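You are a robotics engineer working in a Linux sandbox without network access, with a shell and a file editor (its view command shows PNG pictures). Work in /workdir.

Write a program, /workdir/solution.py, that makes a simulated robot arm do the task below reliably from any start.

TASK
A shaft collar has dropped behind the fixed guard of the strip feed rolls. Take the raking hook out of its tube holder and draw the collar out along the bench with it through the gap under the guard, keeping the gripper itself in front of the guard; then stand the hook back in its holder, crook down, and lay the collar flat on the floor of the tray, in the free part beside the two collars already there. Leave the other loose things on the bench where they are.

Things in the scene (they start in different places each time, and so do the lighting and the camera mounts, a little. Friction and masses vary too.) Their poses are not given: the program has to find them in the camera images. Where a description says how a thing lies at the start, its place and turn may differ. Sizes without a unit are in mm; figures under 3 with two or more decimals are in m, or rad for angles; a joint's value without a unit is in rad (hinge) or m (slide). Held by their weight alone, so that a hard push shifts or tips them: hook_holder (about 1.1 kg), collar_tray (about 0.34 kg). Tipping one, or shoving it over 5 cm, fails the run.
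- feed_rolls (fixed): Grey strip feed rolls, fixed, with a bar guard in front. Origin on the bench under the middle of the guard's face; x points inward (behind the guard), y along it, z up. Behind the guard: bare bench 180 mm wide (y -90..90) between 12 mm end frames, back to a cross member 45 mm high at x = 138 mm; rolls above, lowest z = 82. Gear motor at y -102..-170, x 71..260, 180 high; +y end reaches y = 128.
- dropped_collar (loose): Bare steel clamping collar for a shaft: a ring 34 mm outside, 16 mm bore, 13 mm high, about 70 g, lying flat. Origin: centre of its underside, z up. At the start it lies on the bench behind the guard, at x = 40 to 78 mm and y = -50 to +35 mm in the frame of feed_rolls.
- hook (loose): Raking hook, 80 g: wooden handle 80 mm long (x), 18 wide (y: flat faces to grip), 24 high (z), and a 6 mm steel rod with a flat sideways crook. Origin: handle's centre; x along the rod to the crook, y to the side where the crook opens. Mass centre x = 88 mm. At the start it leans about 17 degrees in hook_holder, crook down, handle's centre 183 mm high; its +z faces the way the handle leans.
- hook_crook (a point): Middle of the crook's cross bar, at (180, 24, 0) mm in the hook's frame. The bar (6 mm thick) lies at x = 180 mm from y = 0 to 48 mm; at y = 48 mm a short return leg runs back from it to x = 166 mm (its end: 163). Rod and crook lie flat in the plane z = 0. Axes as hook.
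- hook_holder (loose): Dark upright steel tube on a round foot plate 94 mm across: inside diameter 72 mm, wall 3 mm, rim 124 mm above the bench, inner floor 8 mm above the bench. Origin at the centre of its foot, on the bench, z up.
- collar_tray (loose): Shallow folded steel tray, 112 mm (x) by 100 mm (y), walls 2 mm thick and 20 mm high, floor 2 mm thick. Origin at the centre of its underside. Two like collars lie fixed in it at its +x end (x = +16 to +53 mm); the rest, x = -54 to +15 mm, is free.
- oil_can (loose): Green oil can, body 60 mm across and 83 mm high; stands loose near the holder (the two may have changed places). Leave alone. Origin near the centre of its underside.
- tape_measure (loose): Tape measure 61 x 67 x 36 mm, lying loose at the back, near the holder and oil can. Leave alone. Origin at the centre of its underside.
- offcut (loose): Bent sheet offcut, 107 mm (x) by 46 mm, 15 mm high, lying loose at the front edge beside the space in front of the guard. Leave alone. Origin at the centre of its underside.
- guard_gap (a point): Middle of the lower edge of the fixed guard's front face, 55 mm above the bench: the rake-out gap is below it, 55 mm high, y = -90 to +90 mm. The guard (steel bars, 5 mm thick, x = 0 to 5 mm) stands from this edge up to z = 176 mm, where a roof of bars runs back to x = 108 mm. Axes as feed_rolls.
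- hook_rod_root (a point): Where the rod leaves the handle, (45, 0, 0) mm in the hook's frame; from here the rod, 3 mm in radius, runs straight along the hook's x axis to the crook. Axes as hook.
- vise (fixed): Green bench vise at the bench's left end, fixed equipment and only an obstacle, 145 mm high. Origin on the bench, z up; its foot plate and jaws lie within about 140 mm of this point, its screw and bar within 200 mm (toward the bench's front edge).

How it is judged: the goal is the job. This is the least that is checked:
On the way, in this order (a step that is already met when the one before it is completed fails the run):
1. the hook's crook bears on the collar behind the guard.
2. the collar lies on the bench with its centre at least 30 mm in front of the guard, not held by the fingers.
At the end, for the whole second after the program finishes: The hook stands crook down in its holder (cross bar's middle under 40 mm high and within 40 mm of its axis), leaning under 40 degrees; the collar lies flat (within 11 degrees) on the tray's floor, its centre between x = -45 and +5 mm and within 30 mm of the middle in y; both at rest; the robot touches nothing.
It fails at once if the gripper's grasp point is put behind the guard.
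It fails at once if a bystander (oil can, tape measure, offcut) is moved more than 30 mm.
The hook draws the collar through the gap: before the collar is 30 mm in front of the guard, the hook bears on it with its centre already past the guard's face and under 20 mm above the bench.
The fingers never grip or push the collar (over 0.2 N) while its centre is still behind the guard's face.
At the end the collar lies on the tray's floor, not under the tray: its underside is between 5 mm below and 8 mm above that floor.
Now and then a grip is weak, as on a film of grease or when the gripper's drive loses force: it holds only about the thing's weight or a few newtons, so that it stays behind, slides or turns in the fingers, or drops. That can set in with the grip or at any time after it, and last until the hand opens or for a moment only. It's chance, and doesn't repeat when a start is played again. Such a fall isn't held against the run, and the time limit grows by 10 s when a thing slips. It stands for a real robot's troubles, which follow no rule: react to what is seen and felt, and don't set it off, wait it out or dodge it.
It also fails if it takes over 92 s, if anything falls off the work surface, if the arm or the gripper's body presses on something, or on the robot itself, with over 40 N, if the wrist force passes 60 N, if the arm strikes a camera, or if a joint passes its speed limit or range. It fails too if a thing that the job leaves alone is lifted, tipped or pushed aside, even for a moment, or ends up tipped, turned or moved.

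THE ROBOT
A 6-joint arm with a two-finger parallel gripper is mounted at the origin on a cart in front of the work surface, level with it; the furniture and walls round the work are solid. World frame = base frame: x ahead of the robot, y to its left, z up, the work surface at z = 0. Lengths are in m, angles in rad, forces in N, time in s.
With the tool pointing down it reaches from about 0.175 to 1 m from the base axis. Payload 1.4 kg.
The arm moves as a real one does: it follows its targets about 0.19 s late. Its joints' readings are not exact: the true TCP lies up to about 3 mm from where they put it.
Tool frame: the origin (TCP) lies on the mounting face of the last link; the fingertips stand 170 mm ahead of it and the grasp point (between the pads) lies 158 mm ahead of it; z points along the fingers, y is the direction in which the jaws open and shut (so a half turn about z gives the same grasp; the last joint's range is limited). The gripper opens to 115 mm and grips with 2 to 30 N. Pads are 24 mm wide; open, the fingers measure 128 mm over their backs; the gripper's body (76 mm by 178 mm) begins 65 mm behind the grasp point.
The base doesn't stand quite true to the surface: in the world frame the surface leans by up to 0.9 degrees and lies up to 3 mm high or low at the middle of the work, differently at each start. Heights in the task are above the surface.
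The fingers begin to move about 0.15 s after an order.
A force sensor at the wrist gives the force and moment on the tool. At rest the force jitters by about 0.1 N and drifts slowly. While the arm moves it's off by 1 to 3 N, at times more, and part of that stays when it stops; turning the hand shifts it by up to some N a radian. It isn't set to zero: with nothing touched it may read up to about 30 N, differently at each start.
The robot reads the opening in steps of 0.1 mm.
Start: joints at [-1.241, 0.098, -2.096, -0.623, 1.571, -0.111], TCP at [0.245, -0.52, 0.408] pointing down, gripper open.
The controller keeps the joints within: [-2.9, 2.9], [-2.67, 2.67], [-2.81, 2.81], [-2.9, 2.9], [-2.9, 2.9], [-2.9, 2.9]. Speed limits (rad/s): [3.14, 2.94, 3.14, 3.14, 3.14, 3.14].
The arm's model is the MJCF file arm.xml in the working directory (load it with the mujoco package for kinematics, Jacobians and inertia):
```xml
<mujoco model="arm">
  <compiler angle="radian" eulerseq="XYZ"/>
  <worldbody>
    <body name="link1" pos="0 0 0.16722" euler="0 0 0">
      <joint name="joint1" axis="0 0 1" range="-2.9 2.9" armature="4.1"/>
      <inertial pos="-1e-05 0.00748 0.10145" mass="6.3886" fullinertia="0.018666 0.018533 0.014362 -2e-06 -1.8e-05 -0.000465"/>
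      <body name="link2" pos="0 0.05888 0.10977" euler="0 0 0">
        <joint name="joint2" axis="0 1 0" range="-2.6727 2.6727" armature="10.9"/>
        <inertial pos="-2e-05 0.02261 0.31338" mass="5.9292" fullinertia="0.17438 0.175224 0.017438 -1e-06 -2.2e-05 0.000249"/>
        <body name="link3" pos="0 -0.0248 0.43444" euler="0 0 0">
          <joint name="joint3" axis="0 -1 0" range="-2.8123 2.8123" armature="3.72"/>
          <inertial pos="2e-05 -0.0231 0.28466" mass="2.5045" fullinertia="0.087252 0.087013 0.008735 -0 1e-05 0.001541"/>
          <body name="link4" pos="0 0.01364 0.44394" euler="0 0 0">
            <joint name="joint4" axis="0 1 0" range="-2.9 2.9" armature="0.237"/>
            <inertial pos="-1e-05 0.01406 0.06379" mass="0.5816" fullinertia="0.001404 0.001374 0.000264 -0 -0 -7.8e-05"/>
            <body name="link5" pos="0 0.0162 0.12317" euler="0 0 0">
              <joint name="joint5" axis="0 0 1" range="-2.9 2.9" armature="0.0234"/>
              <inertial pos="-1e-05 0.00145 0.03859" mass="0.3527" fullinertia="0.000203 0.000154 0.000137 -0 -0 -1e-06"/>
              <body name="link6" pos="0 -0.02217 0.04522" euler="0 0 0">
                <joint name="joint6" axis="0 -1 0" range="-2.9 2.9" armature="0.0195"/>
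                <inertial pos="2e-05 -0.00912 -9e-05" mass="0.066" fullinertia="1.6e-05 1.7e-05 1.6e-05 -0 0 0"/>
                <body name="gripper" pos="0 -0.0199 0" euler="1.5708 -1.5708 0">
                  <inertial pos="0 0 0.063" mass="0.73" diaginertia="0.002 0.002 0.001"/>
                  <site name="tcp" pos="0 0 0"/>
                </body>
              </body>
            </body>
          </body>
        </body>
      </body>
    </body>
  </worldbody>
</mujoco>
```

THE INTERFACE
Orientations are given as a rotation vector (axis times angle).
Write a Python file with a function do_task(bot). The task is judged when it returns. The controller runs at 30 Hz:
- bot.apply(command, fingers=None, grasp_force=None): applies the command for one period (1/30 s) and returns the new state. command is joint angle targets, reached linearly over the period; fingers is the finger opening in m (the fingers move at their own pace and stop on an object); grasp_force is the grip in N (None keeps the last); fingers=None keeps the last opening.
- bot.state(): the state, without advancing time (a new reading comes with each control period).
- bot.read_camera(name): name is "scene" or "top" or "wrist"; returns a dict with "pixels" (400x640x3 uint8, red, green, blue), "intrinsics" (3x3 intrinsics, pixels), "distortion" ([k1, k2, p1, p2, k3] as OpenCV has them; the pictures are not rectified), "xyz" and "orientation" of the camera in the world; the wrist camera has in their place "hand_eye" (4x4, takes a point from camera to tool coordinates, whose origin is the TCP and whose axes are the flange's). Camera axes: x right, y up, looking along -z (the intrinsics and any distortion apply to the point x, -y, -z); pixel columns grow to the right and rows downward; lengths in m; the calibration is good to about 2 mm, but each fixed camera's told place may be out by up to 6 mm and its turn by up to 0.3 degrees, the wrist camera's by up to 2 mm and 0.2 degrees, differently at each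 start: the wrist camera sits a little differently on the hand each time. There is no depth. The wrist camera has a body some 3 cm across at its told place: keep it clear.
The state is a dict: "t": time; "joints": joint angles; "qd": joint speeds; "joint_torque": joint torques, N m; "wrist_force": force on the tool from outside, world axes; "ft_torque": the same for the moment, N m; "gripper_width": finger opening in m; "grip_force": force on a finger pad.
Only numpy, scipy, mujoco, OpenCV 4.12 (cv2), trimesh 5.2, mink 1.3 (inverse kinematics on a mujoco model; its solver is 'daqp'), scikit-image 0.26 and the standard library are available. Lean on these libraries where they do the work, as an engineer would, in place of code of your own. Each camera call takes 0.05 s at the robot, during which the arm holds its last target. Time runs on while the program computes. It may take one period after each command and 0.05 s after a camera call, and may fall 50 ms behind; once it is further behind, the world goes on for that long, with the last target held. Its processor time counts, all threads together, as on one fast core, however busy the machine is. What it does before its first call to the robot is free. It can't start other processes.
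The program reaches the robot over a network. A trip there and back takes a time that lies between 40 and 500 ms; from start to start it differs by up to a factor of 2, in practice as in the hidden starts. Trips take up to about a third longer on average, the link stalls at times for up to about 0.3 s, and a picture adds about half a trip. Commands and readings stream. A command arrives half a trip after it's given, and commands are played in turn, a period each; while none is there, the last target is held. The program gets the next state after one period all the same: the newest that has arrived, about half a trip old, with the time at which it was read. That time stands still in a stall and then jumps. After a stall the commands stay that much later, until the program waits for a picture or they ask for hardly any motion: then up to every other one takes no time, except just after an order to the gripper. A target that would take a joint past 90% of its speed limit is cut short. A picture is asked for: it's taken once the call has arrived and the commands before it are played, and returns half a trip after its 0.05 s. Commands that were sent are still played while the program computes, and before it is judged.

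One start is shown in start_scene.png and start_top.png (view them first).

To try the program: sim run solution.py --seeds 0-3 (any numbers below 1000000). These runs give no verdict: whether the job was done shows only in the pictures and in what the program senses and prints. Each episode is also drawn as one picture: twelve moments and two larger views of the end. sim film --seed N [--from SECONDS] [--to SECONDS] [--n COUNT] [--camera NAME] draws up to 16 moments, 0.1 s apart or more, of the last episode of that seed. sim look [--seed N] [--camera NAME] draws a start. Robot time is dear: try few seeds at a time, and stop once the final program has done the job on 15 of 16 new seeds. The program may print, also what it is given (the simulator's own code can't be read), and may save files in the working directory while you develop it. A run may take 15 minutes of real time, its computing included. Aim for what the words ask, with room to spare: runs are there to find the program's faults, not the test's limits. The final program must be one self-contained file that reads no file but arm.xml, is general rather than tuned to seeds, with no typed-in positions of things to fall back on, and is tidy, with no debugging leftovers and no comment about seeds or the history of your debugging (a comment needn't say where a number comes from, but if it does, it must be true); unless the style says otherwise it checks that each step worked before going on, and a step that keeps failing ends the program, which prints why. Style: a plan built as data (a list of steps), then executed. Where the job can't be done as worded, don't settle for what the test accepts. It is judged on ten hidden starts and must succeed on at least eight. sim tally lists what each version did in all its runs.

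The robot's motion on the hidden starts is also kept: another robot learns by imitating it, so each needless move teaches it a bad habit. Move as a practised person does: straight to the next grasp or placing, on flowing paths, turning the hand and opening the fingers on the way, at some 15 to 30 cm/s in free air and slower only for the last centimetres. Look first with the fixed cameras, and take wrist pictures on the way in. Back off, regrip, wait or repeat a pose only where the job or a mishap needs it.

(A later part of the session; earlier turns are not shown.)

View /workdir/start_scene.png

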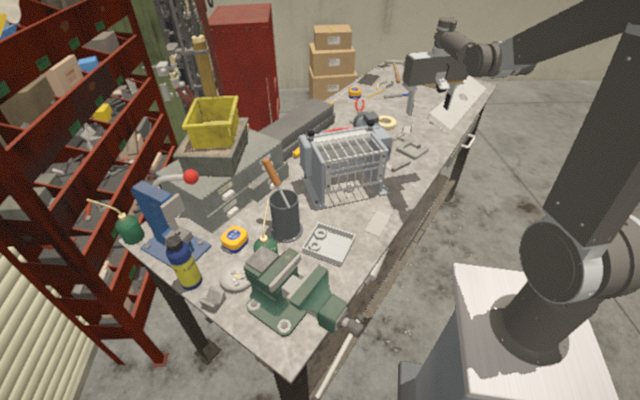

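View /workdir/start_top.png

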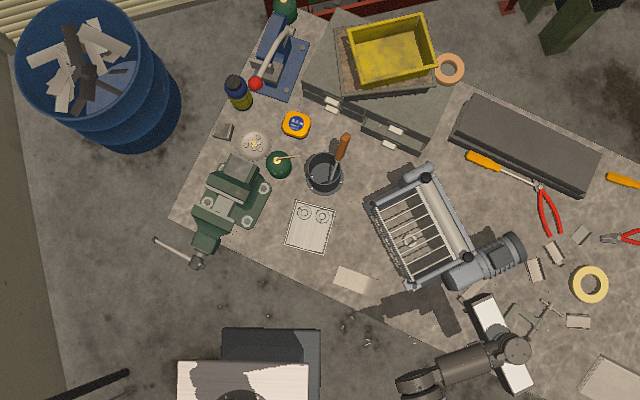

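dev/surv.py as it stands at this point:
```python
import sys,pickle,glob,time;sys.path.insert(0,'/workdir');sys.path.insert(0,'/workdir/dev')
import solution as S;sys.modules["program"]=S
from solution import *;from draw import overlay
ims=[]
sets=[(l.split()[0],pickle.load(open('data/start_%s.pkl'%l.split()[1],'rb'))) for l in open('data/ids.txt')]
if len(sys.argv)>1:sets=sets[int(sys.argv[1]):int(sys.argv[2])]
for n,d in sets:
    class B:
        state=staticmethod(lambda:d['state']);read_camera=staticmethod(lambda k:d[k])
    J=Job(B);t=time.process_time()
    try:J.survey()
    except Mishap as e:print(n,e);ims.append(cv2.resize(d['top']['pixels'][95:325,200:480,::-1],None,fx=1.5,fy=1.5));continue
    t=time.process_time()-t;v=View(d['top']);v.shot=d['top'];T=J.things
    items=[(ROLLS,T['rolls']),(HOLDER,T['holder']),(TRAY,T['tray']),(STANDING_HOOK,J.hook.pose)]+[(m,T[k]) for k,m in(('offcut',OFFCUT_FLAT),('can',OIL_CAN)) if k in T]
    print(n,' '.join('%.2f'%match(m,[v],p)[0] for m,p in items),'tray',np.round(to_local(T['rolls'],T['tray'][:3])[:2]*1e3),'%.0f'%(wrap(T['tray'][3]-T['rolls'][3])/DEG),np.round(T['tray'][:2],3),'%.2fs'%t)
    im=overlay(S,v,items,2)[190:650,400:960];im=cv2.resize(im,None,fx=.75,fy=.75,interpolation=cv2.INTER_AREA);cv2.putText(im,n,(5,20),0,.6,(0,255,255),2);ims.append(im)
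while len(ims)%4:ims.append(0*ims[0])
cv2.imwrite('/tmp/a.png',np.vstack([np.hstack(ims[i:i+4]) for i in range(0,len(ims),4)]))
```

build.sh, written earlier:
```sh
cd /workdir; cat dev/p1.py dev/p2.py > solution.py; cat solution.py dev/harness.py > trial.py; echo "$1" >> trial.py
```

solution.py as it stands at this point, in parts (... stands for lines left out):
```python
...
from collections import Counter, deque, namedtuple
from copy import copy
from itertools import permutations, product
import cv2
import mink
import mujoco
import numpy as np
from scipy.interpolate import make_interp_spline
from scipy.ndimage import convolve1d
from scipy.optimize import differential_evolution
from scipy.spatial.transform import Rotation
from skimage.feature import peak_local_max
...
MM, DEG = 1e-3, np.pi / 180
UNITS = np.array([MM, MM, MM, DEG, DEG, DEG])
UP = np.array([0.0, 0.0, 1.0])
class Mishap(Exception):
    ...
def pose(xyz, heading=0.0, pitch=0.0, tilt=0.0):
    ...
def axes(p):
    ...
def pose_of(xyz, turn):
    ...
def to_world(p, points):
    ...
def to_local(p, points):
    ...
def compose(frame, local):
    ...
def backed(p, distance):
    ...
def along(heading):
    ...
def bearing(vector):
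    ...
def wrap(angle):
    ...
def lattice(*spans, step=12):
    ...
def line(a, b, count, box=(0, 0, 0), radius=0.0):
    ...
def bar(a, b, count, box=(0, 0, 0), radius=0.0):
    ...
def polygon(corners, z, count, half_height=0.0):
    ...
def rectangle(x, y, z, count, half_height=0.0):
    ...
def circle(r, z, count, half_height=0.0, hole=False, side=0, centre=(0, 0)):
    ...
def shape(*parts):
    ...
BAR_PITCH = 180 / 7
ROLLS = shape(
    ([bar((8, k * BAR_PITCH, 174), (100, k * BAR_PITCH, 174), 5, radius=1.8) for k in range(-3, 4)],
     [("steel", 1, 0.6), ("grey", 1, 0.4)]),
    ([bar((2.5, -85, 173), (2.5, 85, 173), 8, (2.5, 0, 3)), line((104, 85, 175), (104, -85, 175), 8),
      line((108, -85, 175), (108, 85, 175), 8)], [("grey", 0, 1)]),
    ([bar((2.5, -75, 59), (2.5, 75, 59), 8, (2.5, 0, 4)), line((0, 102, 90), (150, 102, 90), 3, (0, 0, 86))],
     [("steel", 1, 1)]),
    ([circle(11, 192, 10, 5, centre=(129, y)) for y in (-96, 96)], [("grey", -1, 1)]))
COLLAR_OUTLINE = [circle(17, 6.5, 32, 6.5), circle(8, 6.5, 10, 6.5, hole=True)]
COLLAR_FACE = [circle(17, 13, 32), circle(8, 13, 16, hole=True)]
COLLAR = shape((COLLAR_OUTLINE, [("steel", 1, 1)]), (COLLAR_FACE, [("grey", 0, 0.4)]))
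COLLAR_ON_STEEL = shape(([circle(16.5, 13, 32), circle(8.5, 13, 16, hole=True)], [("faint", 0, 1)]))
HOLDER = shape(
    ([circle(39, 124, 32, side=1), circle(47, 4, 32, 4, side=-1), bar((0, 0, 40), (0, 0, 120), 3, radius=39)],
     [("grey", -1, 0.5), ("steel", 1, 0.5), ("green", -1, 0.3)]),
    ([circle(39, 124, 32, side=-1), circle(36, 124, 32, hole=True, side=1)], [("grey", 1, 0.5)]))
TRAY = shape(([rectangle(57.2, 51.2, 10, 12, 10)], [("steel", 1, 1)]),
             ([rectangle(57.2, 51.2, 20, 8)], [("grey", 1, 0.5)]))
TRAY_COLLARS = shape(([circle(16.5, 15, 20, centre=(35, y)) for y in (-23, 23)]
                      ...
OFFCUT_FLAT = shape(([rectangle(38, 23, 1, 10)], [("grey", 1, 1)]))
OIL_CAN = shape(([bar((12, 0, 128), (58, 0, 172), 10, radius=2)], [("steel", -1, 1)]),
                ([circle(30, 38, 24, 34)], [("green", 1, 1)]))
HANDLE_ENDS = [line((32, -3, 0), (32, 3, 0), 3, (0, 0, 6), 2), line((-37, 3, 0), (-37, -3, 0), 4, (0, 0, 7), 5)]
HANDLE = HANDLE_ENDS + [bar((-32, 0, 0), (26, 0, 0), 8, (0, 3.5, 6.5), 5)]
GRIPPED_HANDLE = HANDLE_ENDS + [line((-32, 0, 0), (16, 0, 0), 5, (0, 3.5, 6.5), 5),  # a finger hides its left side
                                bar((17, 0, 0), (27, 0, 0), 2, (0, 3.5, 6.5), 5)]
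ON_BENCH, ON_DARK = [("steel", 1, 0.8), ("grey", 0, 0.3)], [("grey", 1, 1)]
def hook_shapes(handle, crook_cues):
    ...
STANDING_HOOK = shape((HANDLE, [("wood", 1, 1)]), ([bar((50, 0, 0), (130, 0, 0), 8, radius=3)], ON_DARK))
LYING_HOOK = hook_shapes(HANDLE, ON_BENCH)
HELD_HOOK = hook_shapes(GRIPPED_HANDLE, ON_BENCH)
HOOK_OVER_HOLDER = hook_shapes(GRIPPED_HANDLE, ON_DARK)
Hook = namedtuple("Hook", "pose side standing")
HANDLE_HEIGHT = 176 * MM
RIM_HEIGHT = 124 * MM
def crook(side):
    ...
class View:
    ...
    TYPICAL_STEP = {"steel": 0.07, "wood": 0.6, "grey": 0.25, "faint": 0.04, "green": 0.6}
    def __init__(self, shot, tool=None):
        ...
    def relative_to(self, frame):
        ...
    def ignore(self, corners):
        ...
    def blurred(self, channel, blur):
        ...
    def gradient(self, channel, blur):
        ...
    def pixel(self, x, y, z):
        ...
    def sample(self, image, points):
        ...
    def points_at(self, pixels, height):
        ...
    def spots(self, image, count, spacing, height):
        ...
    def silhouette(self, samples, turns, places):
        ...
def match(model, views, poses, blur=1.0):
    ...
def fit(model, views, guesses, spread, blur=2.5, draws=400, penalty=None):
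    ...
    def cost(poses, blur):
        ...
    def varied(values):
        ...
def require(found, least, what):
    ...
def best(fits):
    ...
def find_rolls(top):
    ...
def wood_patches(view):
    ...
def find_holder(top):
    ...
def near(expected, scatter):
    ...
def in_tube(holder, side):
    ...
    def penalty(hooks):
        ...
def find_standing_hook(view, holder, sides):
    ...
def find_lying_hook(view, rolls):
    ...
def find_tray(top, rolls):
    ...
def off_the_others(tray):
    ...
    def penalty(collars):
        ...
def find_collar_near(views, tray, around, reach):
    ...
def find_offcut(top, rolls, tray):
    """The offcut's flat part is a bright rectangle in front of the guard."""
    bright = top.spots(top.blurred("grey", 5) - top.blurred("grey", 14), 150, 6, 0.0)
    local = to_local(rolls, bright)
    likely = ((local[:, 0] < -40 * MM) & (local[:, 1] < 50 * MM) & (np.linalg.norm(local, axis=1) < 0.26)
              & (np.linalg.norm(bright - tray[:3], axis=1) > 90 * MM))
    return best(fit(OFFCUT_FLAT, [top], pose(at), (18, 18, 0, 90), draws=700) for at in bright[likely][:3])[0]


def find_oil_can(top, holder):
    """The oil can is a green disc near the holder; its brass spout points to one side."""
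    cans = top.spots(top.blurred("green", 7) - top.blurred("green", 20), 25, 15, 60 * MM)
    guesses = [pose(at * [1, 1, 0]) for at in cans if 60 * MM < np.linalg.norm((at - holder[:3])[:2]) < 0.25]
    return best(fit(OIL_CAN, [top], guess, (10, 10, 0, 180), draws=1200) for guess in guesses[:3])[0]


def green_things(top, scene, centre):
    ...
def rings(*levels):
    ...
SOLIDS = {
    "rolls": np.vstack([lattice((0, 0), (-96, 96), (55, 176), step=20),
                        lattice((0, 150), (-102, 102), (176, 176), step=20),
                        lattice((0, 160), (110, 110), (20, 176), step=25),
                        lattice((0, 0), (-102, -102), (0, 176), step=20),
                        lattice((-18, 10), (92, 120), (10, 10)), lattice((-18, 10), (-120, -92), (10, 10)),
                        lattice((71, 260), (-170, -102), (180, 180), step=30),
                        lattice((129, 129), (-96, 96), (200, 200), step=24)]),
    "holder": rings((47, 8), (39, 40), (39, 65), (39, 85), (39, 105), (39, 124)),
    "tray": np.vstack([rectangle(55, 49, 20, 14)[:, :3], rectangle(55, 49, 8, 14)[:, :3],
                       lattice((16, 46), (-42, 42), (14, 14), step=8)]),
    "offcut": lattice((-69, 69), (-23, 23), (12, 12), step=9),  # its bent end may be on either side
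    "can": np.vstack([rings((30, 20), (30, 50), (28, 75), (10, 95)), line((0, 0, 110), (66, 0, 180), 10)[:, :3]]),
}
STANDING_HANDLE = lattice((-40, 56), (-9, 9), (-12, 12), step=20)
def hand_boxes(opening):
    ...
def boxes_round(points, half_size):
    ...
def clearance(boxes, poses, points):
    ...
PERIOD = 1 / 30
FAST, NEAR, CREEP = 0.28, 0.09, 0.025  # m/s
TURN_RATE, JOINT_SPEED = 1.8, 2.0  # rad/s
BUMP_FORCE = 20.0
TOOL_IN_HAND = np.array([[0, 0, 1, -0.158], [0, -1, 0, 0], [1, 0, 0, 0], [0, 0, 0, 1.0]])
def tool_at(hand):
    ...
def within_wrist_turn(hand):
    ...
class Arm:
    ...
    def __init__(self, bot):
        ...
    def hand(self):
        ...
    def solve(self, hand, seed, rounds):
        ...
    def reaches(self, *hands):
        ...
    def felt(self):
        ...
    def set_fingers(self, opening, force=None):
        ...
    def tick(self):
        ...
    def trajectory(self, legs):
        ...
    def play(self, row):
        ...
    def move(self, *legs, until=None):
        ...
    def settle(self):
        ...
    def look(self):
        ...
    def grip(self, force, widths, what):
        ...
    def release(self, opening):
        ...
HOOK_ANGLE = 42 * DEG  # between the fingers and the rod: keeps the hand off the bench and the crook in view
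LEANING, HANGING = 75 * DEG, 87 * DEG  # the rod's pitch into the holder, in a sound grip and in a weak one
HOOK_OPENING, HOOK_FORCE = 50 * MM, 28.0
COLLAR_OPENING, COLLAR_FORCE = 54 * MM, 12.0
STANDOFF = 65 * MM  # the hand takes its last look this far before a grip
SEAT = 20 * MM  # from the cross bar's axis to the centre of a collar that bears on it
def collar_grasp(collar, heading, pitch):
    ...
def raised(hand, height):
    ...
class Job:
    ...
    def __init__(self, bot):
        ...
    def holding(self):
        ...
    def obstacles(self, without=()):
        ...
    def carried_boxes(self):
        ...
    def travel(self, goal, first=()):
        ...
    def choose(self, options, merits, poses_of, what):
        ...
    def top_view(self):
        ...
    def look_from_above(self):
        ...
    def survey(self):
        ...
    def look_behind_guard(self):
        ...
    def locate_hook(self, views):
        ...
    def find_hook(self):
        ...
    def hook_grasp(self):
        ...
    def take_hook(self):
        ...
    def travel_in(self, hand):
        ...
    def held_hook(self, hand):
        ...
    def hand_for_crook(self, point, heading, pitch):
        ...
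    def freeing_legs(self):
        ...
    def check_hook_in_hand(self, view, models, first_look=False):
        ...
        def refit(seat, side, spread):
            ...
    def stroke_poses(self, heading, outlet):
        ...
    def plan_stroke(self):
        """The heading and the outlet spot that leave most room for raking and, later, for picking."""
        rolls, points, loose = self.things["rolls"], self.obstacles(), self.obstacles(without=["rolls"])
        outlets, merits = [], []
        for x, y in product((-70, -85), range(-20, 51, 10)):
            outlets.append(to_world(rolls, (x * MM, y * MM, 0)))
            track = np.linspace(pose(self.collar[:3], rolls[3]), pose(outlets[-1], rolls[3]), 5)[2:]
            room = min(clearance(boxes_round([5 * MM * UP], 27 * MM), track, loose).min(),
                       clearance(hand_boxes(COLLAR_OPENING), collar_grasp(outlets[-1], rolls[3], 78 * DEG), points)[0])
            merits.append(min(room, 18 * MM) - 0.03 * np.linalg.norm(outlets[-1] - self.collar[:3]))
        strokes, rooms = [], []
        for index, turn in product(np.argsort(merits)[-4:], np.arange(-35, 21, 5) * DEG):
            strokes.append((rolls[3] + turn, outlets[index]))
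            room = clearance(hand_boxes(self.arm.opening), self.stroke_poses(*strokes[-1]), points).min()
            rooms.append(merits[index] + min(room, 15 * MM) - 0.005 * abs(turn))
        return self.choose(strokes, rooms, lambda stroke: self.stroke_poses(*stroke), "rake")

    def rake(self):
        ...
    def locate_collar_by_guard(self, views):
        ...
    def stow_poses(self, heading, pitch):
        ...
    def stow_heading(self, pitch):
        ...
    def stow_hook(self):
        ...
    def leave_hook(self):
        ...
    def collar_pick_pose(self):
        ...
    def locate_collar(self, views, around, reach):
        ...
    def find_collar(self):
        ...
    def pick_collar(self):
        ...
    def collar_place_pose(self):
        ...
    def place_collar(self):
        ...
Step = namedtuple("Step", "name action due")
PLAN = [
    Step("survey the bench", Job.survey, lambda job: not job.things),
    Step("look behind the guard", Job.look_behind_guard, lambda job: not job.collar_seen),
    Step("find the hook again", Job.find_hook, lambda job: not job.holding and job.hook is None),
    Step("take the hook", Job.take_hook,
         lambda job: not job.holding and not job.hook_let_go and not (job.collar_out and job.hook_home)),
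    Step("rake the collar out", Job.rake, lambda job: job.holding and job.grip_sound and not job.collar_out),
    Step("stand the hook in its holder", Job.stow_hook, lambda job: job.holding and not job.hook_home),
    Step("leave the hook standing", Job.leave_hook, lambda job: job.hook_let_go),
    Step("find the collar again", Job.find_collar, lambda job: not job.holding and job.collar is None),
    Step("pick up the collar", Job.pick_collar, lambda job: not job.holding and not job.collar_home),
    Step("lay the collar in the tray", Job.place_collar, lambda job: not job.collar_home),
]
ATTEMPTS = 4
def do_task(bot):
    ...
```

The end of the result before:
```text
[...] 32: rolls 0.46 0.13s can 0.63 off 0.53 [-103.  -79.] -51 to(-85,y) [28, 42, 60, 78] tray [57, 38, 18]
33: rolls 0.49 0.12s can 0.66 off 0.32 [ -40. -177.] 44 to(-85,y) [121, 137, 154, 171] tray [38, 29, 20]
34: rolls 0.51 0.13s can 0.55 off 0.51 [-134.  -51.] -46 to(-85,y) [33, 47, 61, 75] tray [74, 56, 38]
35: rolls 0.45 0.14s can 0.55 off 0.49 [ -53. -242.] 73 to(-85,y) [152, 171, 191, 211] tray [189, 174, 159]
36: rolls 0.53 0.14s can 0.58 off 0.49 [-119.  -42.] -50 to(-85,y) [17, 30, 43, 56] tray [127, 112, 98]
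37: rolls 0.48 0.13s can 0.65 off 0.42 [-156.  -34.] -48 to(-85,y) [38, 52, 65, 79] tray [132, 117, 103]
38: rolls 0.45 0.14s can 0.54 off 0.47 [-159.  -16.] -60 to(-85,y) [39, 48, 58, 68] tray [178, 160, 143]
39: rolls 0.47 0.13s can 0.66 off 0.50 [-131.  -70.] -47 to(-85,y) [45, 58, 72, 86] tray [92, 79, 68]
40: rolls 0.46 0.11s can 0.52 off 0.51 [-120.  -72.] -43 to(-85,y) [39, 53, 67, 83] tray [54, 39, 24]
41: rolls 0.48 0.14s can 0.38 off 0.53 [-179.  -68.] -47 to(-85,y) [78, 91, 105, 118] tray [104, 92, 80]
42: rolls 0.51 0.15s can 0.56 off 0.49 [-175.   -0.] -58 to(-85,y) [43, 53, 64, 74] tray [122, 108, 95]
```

```bash
cd /workdir && python - <<'EOF'
exec(open('dev/e.py').read())
between(P1, "    likely = ((local[:, 0] < -40", "def find_oil_can", '''    likely = ((local[:, 0] < -40 * MM) & (np.abs(local[:, 1]) < 150 * MM) & (np.linalg.norm(local, axis=1) < 0.26)
              & (np.linalg.norm(bright - tray[:3], axis=1) > 90 * MM))
    return best(fit(OFFCUT_FLAT, [top], pose(at), (22, 22, 0, 90), draws=900) for at in bright[likely][:4])[0]


''')
rep(P2, '''        """The heading and the outlet spot that leave most room for raking and, later, for picking."""''',
'''        """The heading and the outlet spot that leave most room for raking and, later, for picking.

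        The offcut is hard to see in shadow, so the outlet keeps to the tray's side of the gap's middle.
        """''')
rep(P2, "product((-70, -85), range(-20, 51, 10))", "product((-70, -85), range(10, 51, 10))")
rep(P2, "merits.append(min(room, 18 * MM) - 0.03 * np.linalg.norm(outlets[-1] - self.collar[:3]))", "merits.append(min(room, 18 * MM) - 0.1 * abs(y - 22) * MM)")
EOF
sh dev/build.sh "" && python dev/surv.py 16 36
```

View /tmp/a.png

```text
23: 0.47 0.24 0.63 0.72 0.49 0.63 tray [-199.  107.] 66 [ 0.483 -0.13 ] 0.94s
24: 0.51 0.20 0.59 0.63 0.50 0.62 tray [-191.  143.] 19 [ 0.469 -0.161] 0.82s
25: 0.51 0.22 0.59 0.70 0.35 0.54 tray [-180.  143.] 41 [ 0.503 -0.195] 0.88s
26: 0.46 0.21 0.58 0.62 0.58 0.59 tray [-229.  182.] 56 [ 0.475 -0.128] 1.01s
27: 0.51 0.22 0.62 0.73 0.51 0.60 tray [-235.  142.] 25 [ 0.492 -0.129] 0.88s
28: 0.51 0.23 0.58 0.74 0.54 0.61 tray [-161.  131.] 28 [ 0.521 -0.15 ] 0.79s
29: 0.53 0.20 0.72 0.72 0.54 0.57 tray [-214.  107.] 45 [ 0.497 -0.135] 0.94s
30: 0.42 0.20 0.58 0.69 0.46 0.58 tray [-137.  133.] 34 [ 0.501 -0.206] 0.92s
31: 0.43 0.24 0.64 0.73 0.53 0.60 tray [-133.  121.] 47 [ 0.5   -0.199] 0.94s
32: 0.46 0.21 0.50 0.66 0.53 0.63 tray [-102.  128.] 57 [ 0.517 -0.171] 0.78s
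33: 0.49 0.20 0.55 0.64 0.32 0.66 tray [-151.   62.] 63 [ 0.449 -0.186] 0.98s
34: 0.51 0.19 0.60 0.66 0.51 0.55 tray [-116.  123.] 27 [ 0.476 -0.196] 0.82s
35: 0.45 0.19 0.52 0.59 0.41 0.55 tray [-199.  225.] 48 [ 0.515 -0.14 ] 0.97s
36: 0.53 0.20 0.64 0.64 0.49 0.58 tray [-187.  146.] 44 [ 0.499 -0.145] 0.95s
37: 0.48 0.21 0.54 0.60 0.42 0.65 tray [-168.  176.] 48 [ 0.509 -0.174] 1.02s
38: 0.45 0.17 0.55 0.62 0.47 0.54 tray [-231.  187.] 20 [ 0.493 -0.119] 0.88s
39: 0.47 0.21 0.67 0.69 0.50 0.66 tray [-160.  138.] 55 [ 0.507 -0.154] 0.79s
40: 0.46 0.20 0.51 0.64 0.51 0.52 tray [-169.   64.] 41 [ 0.455 -0.144] 0.98s
41: 0.48 0.18 0.59 0.68 0.53 0.38 tray [-197.  106.] 53 [ 0.451 -0.143] 0.95s
42: 0.51 0.20 0.57 0.65 0.49 0.56 tray [-195.  133.] 48 [ 0.452 -0.185] 0.95s
```

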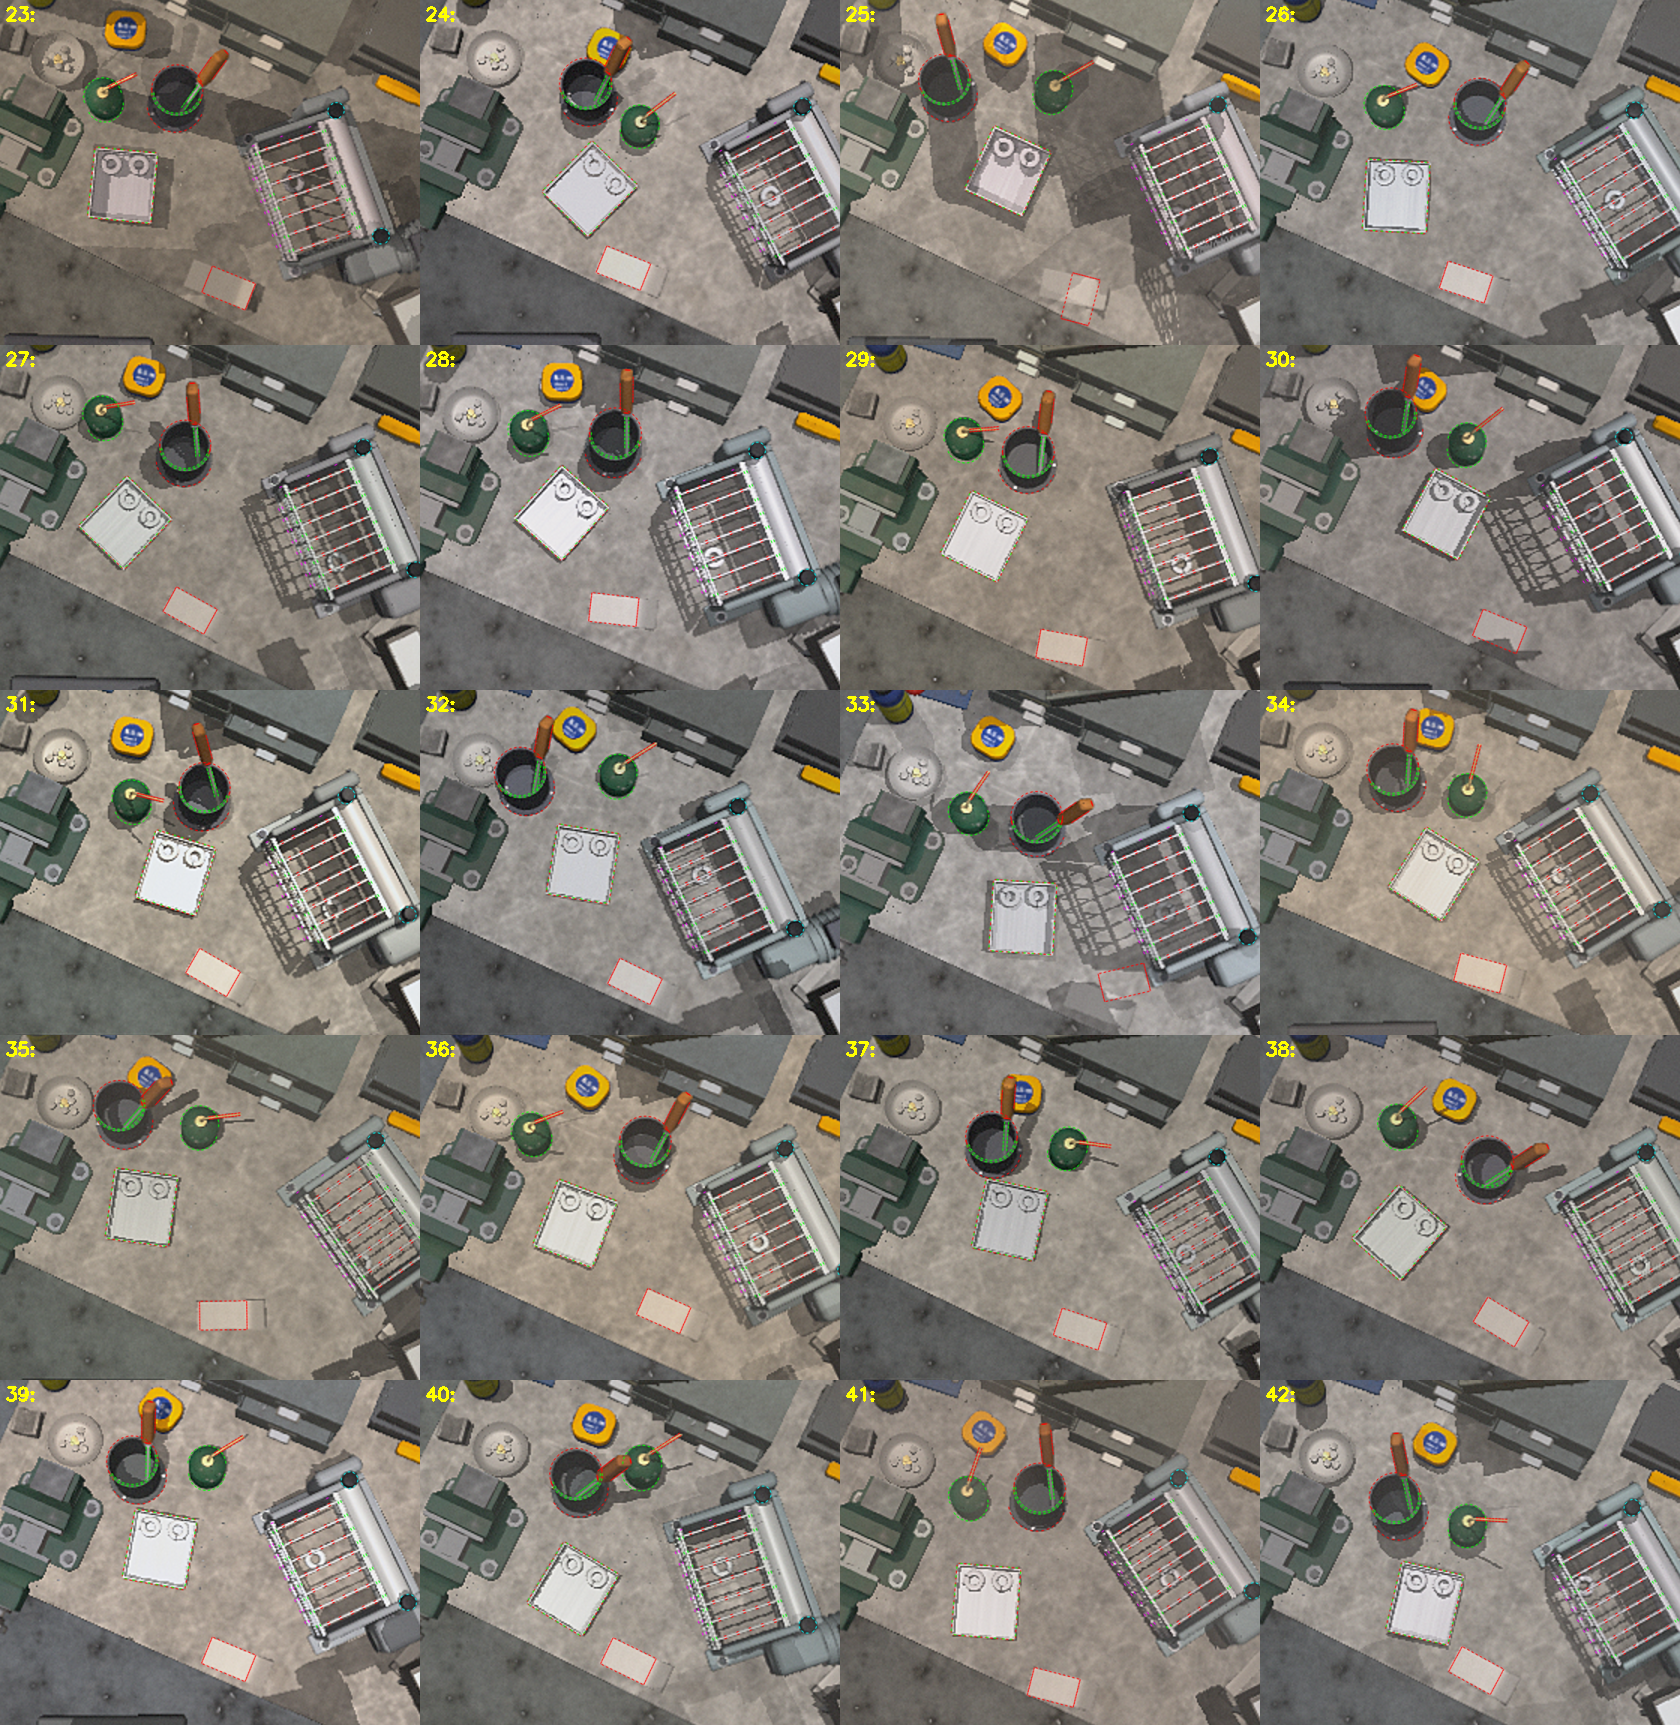

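```bash
cd /workdir && sim run trial.py --seeds 25,31,33,40 2>&1 | cut -c1-170 | grep -v -E "survey|printed|drawn"; python dev/audit.py $(grep -E "^(25|31|33|40):" data/ids.txt | cut -d' ' -f2)
```

View /tmp/audit.png

```text
seed 25: ran (32.74 s, 1.18 s of it while the program computed)
  peaks (forces smoothed over 0.04 s; joint_speed as a share of its limit): {'wrist_N': 10.73, 'joint_speed': 0.63}
    ID 3842_1773
      0.0 s  look behind the guard
          fit ROLLS          [ 452.3 -418.     0.2  -64.8    0.     0. ] 0.42 84ms
          fit COLLAR         [ 436.9 -469.4    0.2    0.     0.     0. ] 0.48 36ms
      2.4 s  take the hook
          choose grip the hook [ 687.  -98.  176. -171.  105.    4.] room [28. 79.] 
          fit HOLDER         [636.5 -97.    0.2   0.    0.    0. ] 0.18 40ms
          fit STANDING_HOOK  [ 686.1 -101.7  177.1  192.1   64.6    2.8] 0.71 72ms
          choose grip the hook [ 687. -101.  180. -168.  107.    3.] room [31. 82.] 
      6.6 s  rake the collar out
          choose rake [ 370. -238.   78.  -70.   58.    0.] room [54. 21. 21. 15. 41.] [-85.  20.   0.]
          fit HELD_HOOK[-1]  [ 2.2  2.8 -1.2 -1.   0.9  3.9] 0.51 147ms
          in hand [  4.7   2.8   2.6   1.8 -41.2   3.5] w 18.4 True
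          choose rake [ 367. -237.   80.  -68.   57.   -3.] room [60. 20. 20. 16. 42.] [-85.  20.   0.]
          touch True dz to end 5.7
          fit HELD_HOOK[-1]  [ 0.2  0.3  0.1  0.5 -0.6 -1.1] 0.51 120ms
          in hand [  4.8   3.    2.8   1.5 -41.8   2.3] w 18.1 True
          fit COLLAR         [ 431.6 -338.9    0.2    0.     0.     0. ] 0.46 36ms
     15.6 s  stand the hook in its holder
          choose stand the hook in its holder [639. -46. 345. -66. 117.  -0.] room [190. 135.  68.] 
          fit HOOK_OVER_HOLDER[-1] [ 0.1 -0.2 -0.1  0.3  0.2 -1.3] 0.47 76ms
          in hand [  4.9   2.9   2.8   0.8 -41.5   1.2] w 18.1 True
          fit HOLDER         [638.  -93.2   0.2   0.    0.    0. ] 0.13 40ms
     20.4 s  leave the hook standing
          choose grip the collar [ 431. -337.   18.  -65.   78.    0.] room [16. 42.] 
          fit STANDING_HOOK  [634.1 -41.9 178.6 -95.2  63.4  -5. ] 0.20 63ms
          fit STANDING_HOOK  [637.9 -42.2 173.9 -84.1  64.3   5. ] 0.65 52ms
     22.5 s  pick up the collar
          choose grip the collar [ 431. -337.   18.  -65.   78.    0.] room [16. 42.] 
          fit COLLAR         [ 430.9 -339.1    0.2    0.     0.     0. ] 0.57 67ms
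          collar in tray frame [ -11.1 -162.6    0. ]
     24.5 s  lay the collar in the tray
          choose lay the collar down [ 486. -186.   20.  -24.   78.    0.] room [16. 43.] 
          fit TRAY           [ 506.2 -192.7   -0.1  -23.7    0.     0. ] 0.47 44ms
          touch False dz to end 1.7
          fit COLLAR         [ 490.6 -183.4   -0.1    0.     0.     0. ] 0.14 28ms
          collar in tray frame [-20.    2.2   2. ]
     28.9 s  done
seed 31: ran (33.18 s, 1.4 s of it while the program computed)
  peaks (forces smoothed over 0.04 s; joint_speed as a share of its limit): {'wrist_N': 4.42, 'joint_speed': 0.62}
    ID 3350_1938
      0.0 s  look behind the guard
          fit ROLLS          [ 444.  -380.8   -2.   -64.     0.     0. ] 0.39 112ms
          fit COLLAR         [ 433.4 -460.4   -2.     0.     0.     0. ] 0.42 44ms
      2.5 s  take the hook
          choose grip the hook [ 664. -247.  175. -163.  106.    5.] room [29. 47.] 
          fit HOLDER         [ 608.6 -243.5   -2.     0.     0.     0. ] 0.15 48ms
          fit STANDING_HOOK  [ 657.8 -242.1  179.1 -159.7   65.8    2.9] 0.70 79ms
          choose grip the hook [ 659. -242.  182. -160.  108.    3.] room [35. 44.] 
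      6.5 s  rake the collar out
          choose rake [ 339. -208.   75.  -64.   58.   -0.] room [41. 27. 29. 28. 48.] [-85.  10.   0.]
          fit HELD_HOOK[-1]  [ 1.1  0.1  1.  -0.4  1.3  1.9] 0.44 79ms
          in hand [  2.4   0.1   3.5   1.  -40.7   1.7] w 18.0 True
          choose rake [ 339. -207.   75.  -63.   57.   -2.] room [40. 23. 27. 26. 48.] [-85.  10.   0.]
          touch True dz to end 4.6
          fit HELD_HOOK[-1]  [-0.1 -0.1  0.5 -0.1 -0.7 -2.4] 0.45 132ms
          in hand [  2.   -0.1   3.9  -0.7 -41.4  -0.1] w 17.9 True
          fit COLLAR         [ 411.5 -307.6   -2.     0.     0.     0. ] 0.43 40ms
     16.2 s  stand the hook in its holder
          choose stand the hook in its holder [ 634. -195.  340.  -92.  116.    1.] room [135.  73.  31.] 
          fit HOOK_OVER_HOLDER[-1] [ 0.1  0.1 -0.1  0.9  0.3 -2. ] 0.41 191ms
          in hand [  2.2   0.    3.8  -1.3 -41.1  -2.2] w 17.9 True
          fit HOLDER         [ 607.1 -245.9   -2.     0.     0.     0. ] 0.14 71ms
     21.0 s  leave the hook standing
          choose grip the collar [ 411. -306.   16.  -64.   78.    0.] room [16. 40.] 
          fit STANDING_HOOK  [ 630.2 -194.9  180.9 -125.1   68.    -4.9] 0.33 114ms
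          fit STANDING_HOOK  [ 634.6 -202.   176.7 -104.1   63.9    3.3] 0.72 96ms
     23.0 s  pick up the collar
          choose grip the collar [ 411. -306.   16.  -64.   78.    0.] room [16. 40.] 
          fit COLLAR         [ 412.  -308.1   -2.     0.     0.     0. ] 0.52 48ms
          collar in tray frame [ -49.8 -119.6    0. ]
     24.9 s  lay the collar in the tray
          choose lay the collar down [ 474. -202.   18.  -17.   78.    0.] room [16. 40.] 
          fit TRAY           [ 491.7 -204.1   -0.2  -16.8    0.     0. ] 0.46 64ms
          touch False dz to end 1.8
          fit COLLAR         [ 471.4 -210.7   -0.2    0.     0.     0. ] 0.12 52ms
          collar in tray frame [-18.5  -2.2   2. ]
     29.2 s  done
seed 33: ran (35.84 s, 1.26 s of it while the program computed)
  peaks (forces smoothed over 0.04 s; joint_speed as a share of its limit): {'wrist_N': 3.69, 'joint_speed': 0.63}
    ID 4032_2100
      0.0 s  look behind the guard
          fit ROLLS          [ 452.1 -353.4   -2.5  -67.4    0.     0. ] 0.38 108ms
          fit COLLAR         [ 456.5 -419.2   -2.5    0.     0.     0. ] 0.43 40ms
      2.6 s  take the hook
          choose grip the hook [ 595. -267.  173.  107.  106.    2.] room [19. 62.] 
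          fit HOLDER         [ 592.8 -210.7   -2.5    0.     0.     0. ] 0.17 56ms
          fit STANDING_HOOK  [ 591.  -259.8  176.9  108.4   65.     2.1] 0.70 84ms
          choose grip the hook [ 592. -261.  180.  108.  107.    2.] room [20. 69.] 
      6.5 s  rake the collar out
          choose rake [ 379. -166.   75.  -67.   58.    0.] room [30. 22. 23. 15. 35.] [-70.  10.   0.]
          fit HELD_HOOK[-1]  [ 2.7  1.6 -1.4 -0.7  1.3  4. ] 0.47 128ms
          in hand [  5.2   1.6   2.8   2.1 -40.8   3.4] w 18.6 True
          choose rake [ 377. -165.   77.  -66.   57.   -4.] room [30. 22. 23. 16. 27.] [-70.  10.   0.]
          touch True dz to end 8.1
          fit HELD_HOOK[-1]  [ 0.4  0.2  0.2  0.3 -0.6  0.2] 0.43 140ms
          in hand [  5.3   1.7   3.2   2.5 -41.4   3.4] w 18.3 True
          fit COLLAR         [ 431.9 -292.5   -2.5    0.     0.     0. ] 0.39 40ms
     16.5 s  stand the hook in its holder
          choose stand the hook in its holder [ 597. -159.  343.  -65.  116.   -1.] room [131.  68.  38.] 
          fit HOOK_OVER_HOLDER[-1] [-0.  -0.1 -0.1  0.1 -0.2 -1.8] 0.49 156ms
          in hand [  5.4   1.6   3.2   1.4 -41.6   2. ] w 18.3 True
          fit HOLDER         [ 594.  -213.8   -2.5    0.     0.     0. ] 0.13 60ms
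     21.2 s  leave the hook standing
          choose grip the collar [ 432. -293.   13.  113.   90.    0.] room [19. 20.] 
          fit STANDING_HOOK  [ 591.7 -157.3  180.   -95.    66.9   -5. ] 0.15 107ms
          fit STANDING_HOOK  [ 597.7 -160.6  174.4  -83.1   64.5    5. ] 0.75 87ms
     24.4 s  pick up the collar
          choose grip the collar [ 432. -293.   13.  113.   90.    0.] room [19. 20.] 
          fit COLLAR         [ 430.9 -290.    -2.5    0.     0.     0. ] 0.47 47ms
          collar in tray frame [ -12.3 -101.2    0. ]
     26.3 s  lay the collar in the tray
          choose lay the collar down [ 430. -189.   15.   11.   90.    0.] room [12. 50.] 
          fit TRAY           [ 449.  -187.6   -0.7   -4.8    0.     0. ] 0.41 74ms
          touch False dz to end 1.9
          fit COLLAR         [ 432.7 -178.3   -0.7    0.     0.     0. ] 0.11 49ms
          collar in tray frame [-18.5  -0.7   2. ]
     32.0 s  done
seed 40: ran (35.27 s, 1.52 s of it while the program computed)
  peaks (forces smoothed over 0.04 s; joint_speed as a share of its limit): {'wrist_N': 11.38, 'joint_speed': 0.63}
    ID 3731_2088
      0.0 s  look behind the guard
          fit ROLLS          [ 456.7 -319.6    0.1  -70.3    0.     0. ] 0.37 102ms
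          fit COLLAR         [ 504.8 -374.5    0.1    0.     0.     0. ] 0.51 48ms
      2.8 s  take the hook
          choose grip the hook [ 624. -198.  176.  102.  106.    4.] room [29. 77.] 
          fit HOLDER         [ 624.8 -145.9    0.1    0.     0.     0. ] 0.15 72ms
          fit STANDING_HOOK  [ 621.4 -192.6  180.2  108.2   68.5    2. ] 0.72 123ms
          choose grip the hook [ 622. -194.  183.  108.  111.    2.] room [34. 80.] 
      6.8 s  rake the collar out
          choose rake [ 403. -123.   78.  -55.   58.   -0.] room [30. 22. 24. 21. 39.] [-70.  20.   0.]
          fit HELD_HOOK[-1]  [ 3.8  3.  -2.6 -0.2  0.3 -5.3] 0.46 100ms
          in hand [  6.7   3.    2.6  -3.7 -41.8  -3.7] w 17.6 True
          choose rake [ 410. -118.   81.  -61.   58.    5.] room [24. 20. 20. 15. 31.] [-70.  20.   0.]
          touch True dz to end 1.5
          fit HELD_HOOK[-1]  [ 0.1  0.1 -0.4 -0.1  0.2 -0.6] 0.48 140ms
          in hand [  7.1   3.    2.4  -4.2 -41.6  -4.2] w 17.6 True
          fit COLLAR         [ 450.2 -253.2    0.1    0.     0.     0. ] 0.50 32ms
     16.6 s  stand the hook in its holder
          choose stand the hook in its holder [623. -96. 346. -69. 117.   2.] room [161. 127.  84.] 
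          fit HOOK_OVER_HOLDER[-1] [-0.1 -0.7  0.2 -0.6 -0.9 -0.5] 0.34 80ms
          fit HOOK_OVER_HOLDER[-1] [ 14.7   2.   -3.3   0.  -45.7   0. ] 0.29 80ms
          fit HOOK_OVER_HOLDER[1] [-1.1  0.2  1.2  0.2 -4.8  0. ] 0.21 68ms
          fit HOOK_OVER_HOLDER[-1] [-0.6 -0.7  2.1 -1.2  0.8 -6.3] 0.36 64ms
          in hand [  6.9   2.4   2.5  -5.  -42.5  -4.2] w 17.6 True
          fit HOLDER         [ 627.6 -143.7    0.1    0.     0.     0. ] 0.12 32ms
     21.6 s  leave the hook standing
          choose grip the collar [ 450. -253.   16.  110.   90.    0.] room [20. 21.] 
          fit STANDING_HOOK  [622.5 -94.5 179.3 -88.5  64.1  -5. ] 0.18 95ms
          fit STANDING_HOOK  [626.3 -94.6 175.3 -79.2  65.5   5. ] 0.70 85ms
     24.5 s  pick up the collar
          choose grip the collar [ 450. -253.   16.  110.   90.    0.] room [20. 21.] 
          fit COLLAR         [ 447.1 -256.7    0.1    0.     0.     0. ] 0.51 28ms
          collar in tray frame [  45.3 -109.7    0. ]
     26.5 s  lay the collar in the tray
          choose lay the collar down [ 444. -129.   18.  136.   90.    0.] room [12. 33.] 
          fit TRAY           [ 462.2 -141.8   -1.2  -29.4    0.     0. ] 0.40 48ms
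          touch True dz to end 2.3
          fit COLLAR         [ 430.8 -118.    -1.2    0.     0.     0. ] 0.08 52ms
          collar in tray frame [-18.5  -2.2   2. ]
     30.7 s  done
4 run
3842_1773 grasp x max -23; hand/tray 17@27.9 hand/offcut 14@13.6 hook/rolls 12@12.0 hook/holder 4@7.3
3350_1938 grasp x max -21; hand/tray 16@25.7 hand/offcut 15@14.3 hand/can 16@21.3 hook/rolls 10@12.3 hook/holder 4@20.5 hook/tray 14@15.5 hook/offcut 20@15.2
4032_2100 grasp x max -19; hand/rolls 19@6.2 hand/tray 10@14.6 hook/rolls 9@13.0 hook/holder 4@7.3 hook/tray 6@15.6
3731_2088 grasp x max -18; hand/tray 9@14.7 hand/offcut 18@15.0 hook/rolls 10@12.8 hook/holder 4@7.2 hook/tray 4@15.7
```

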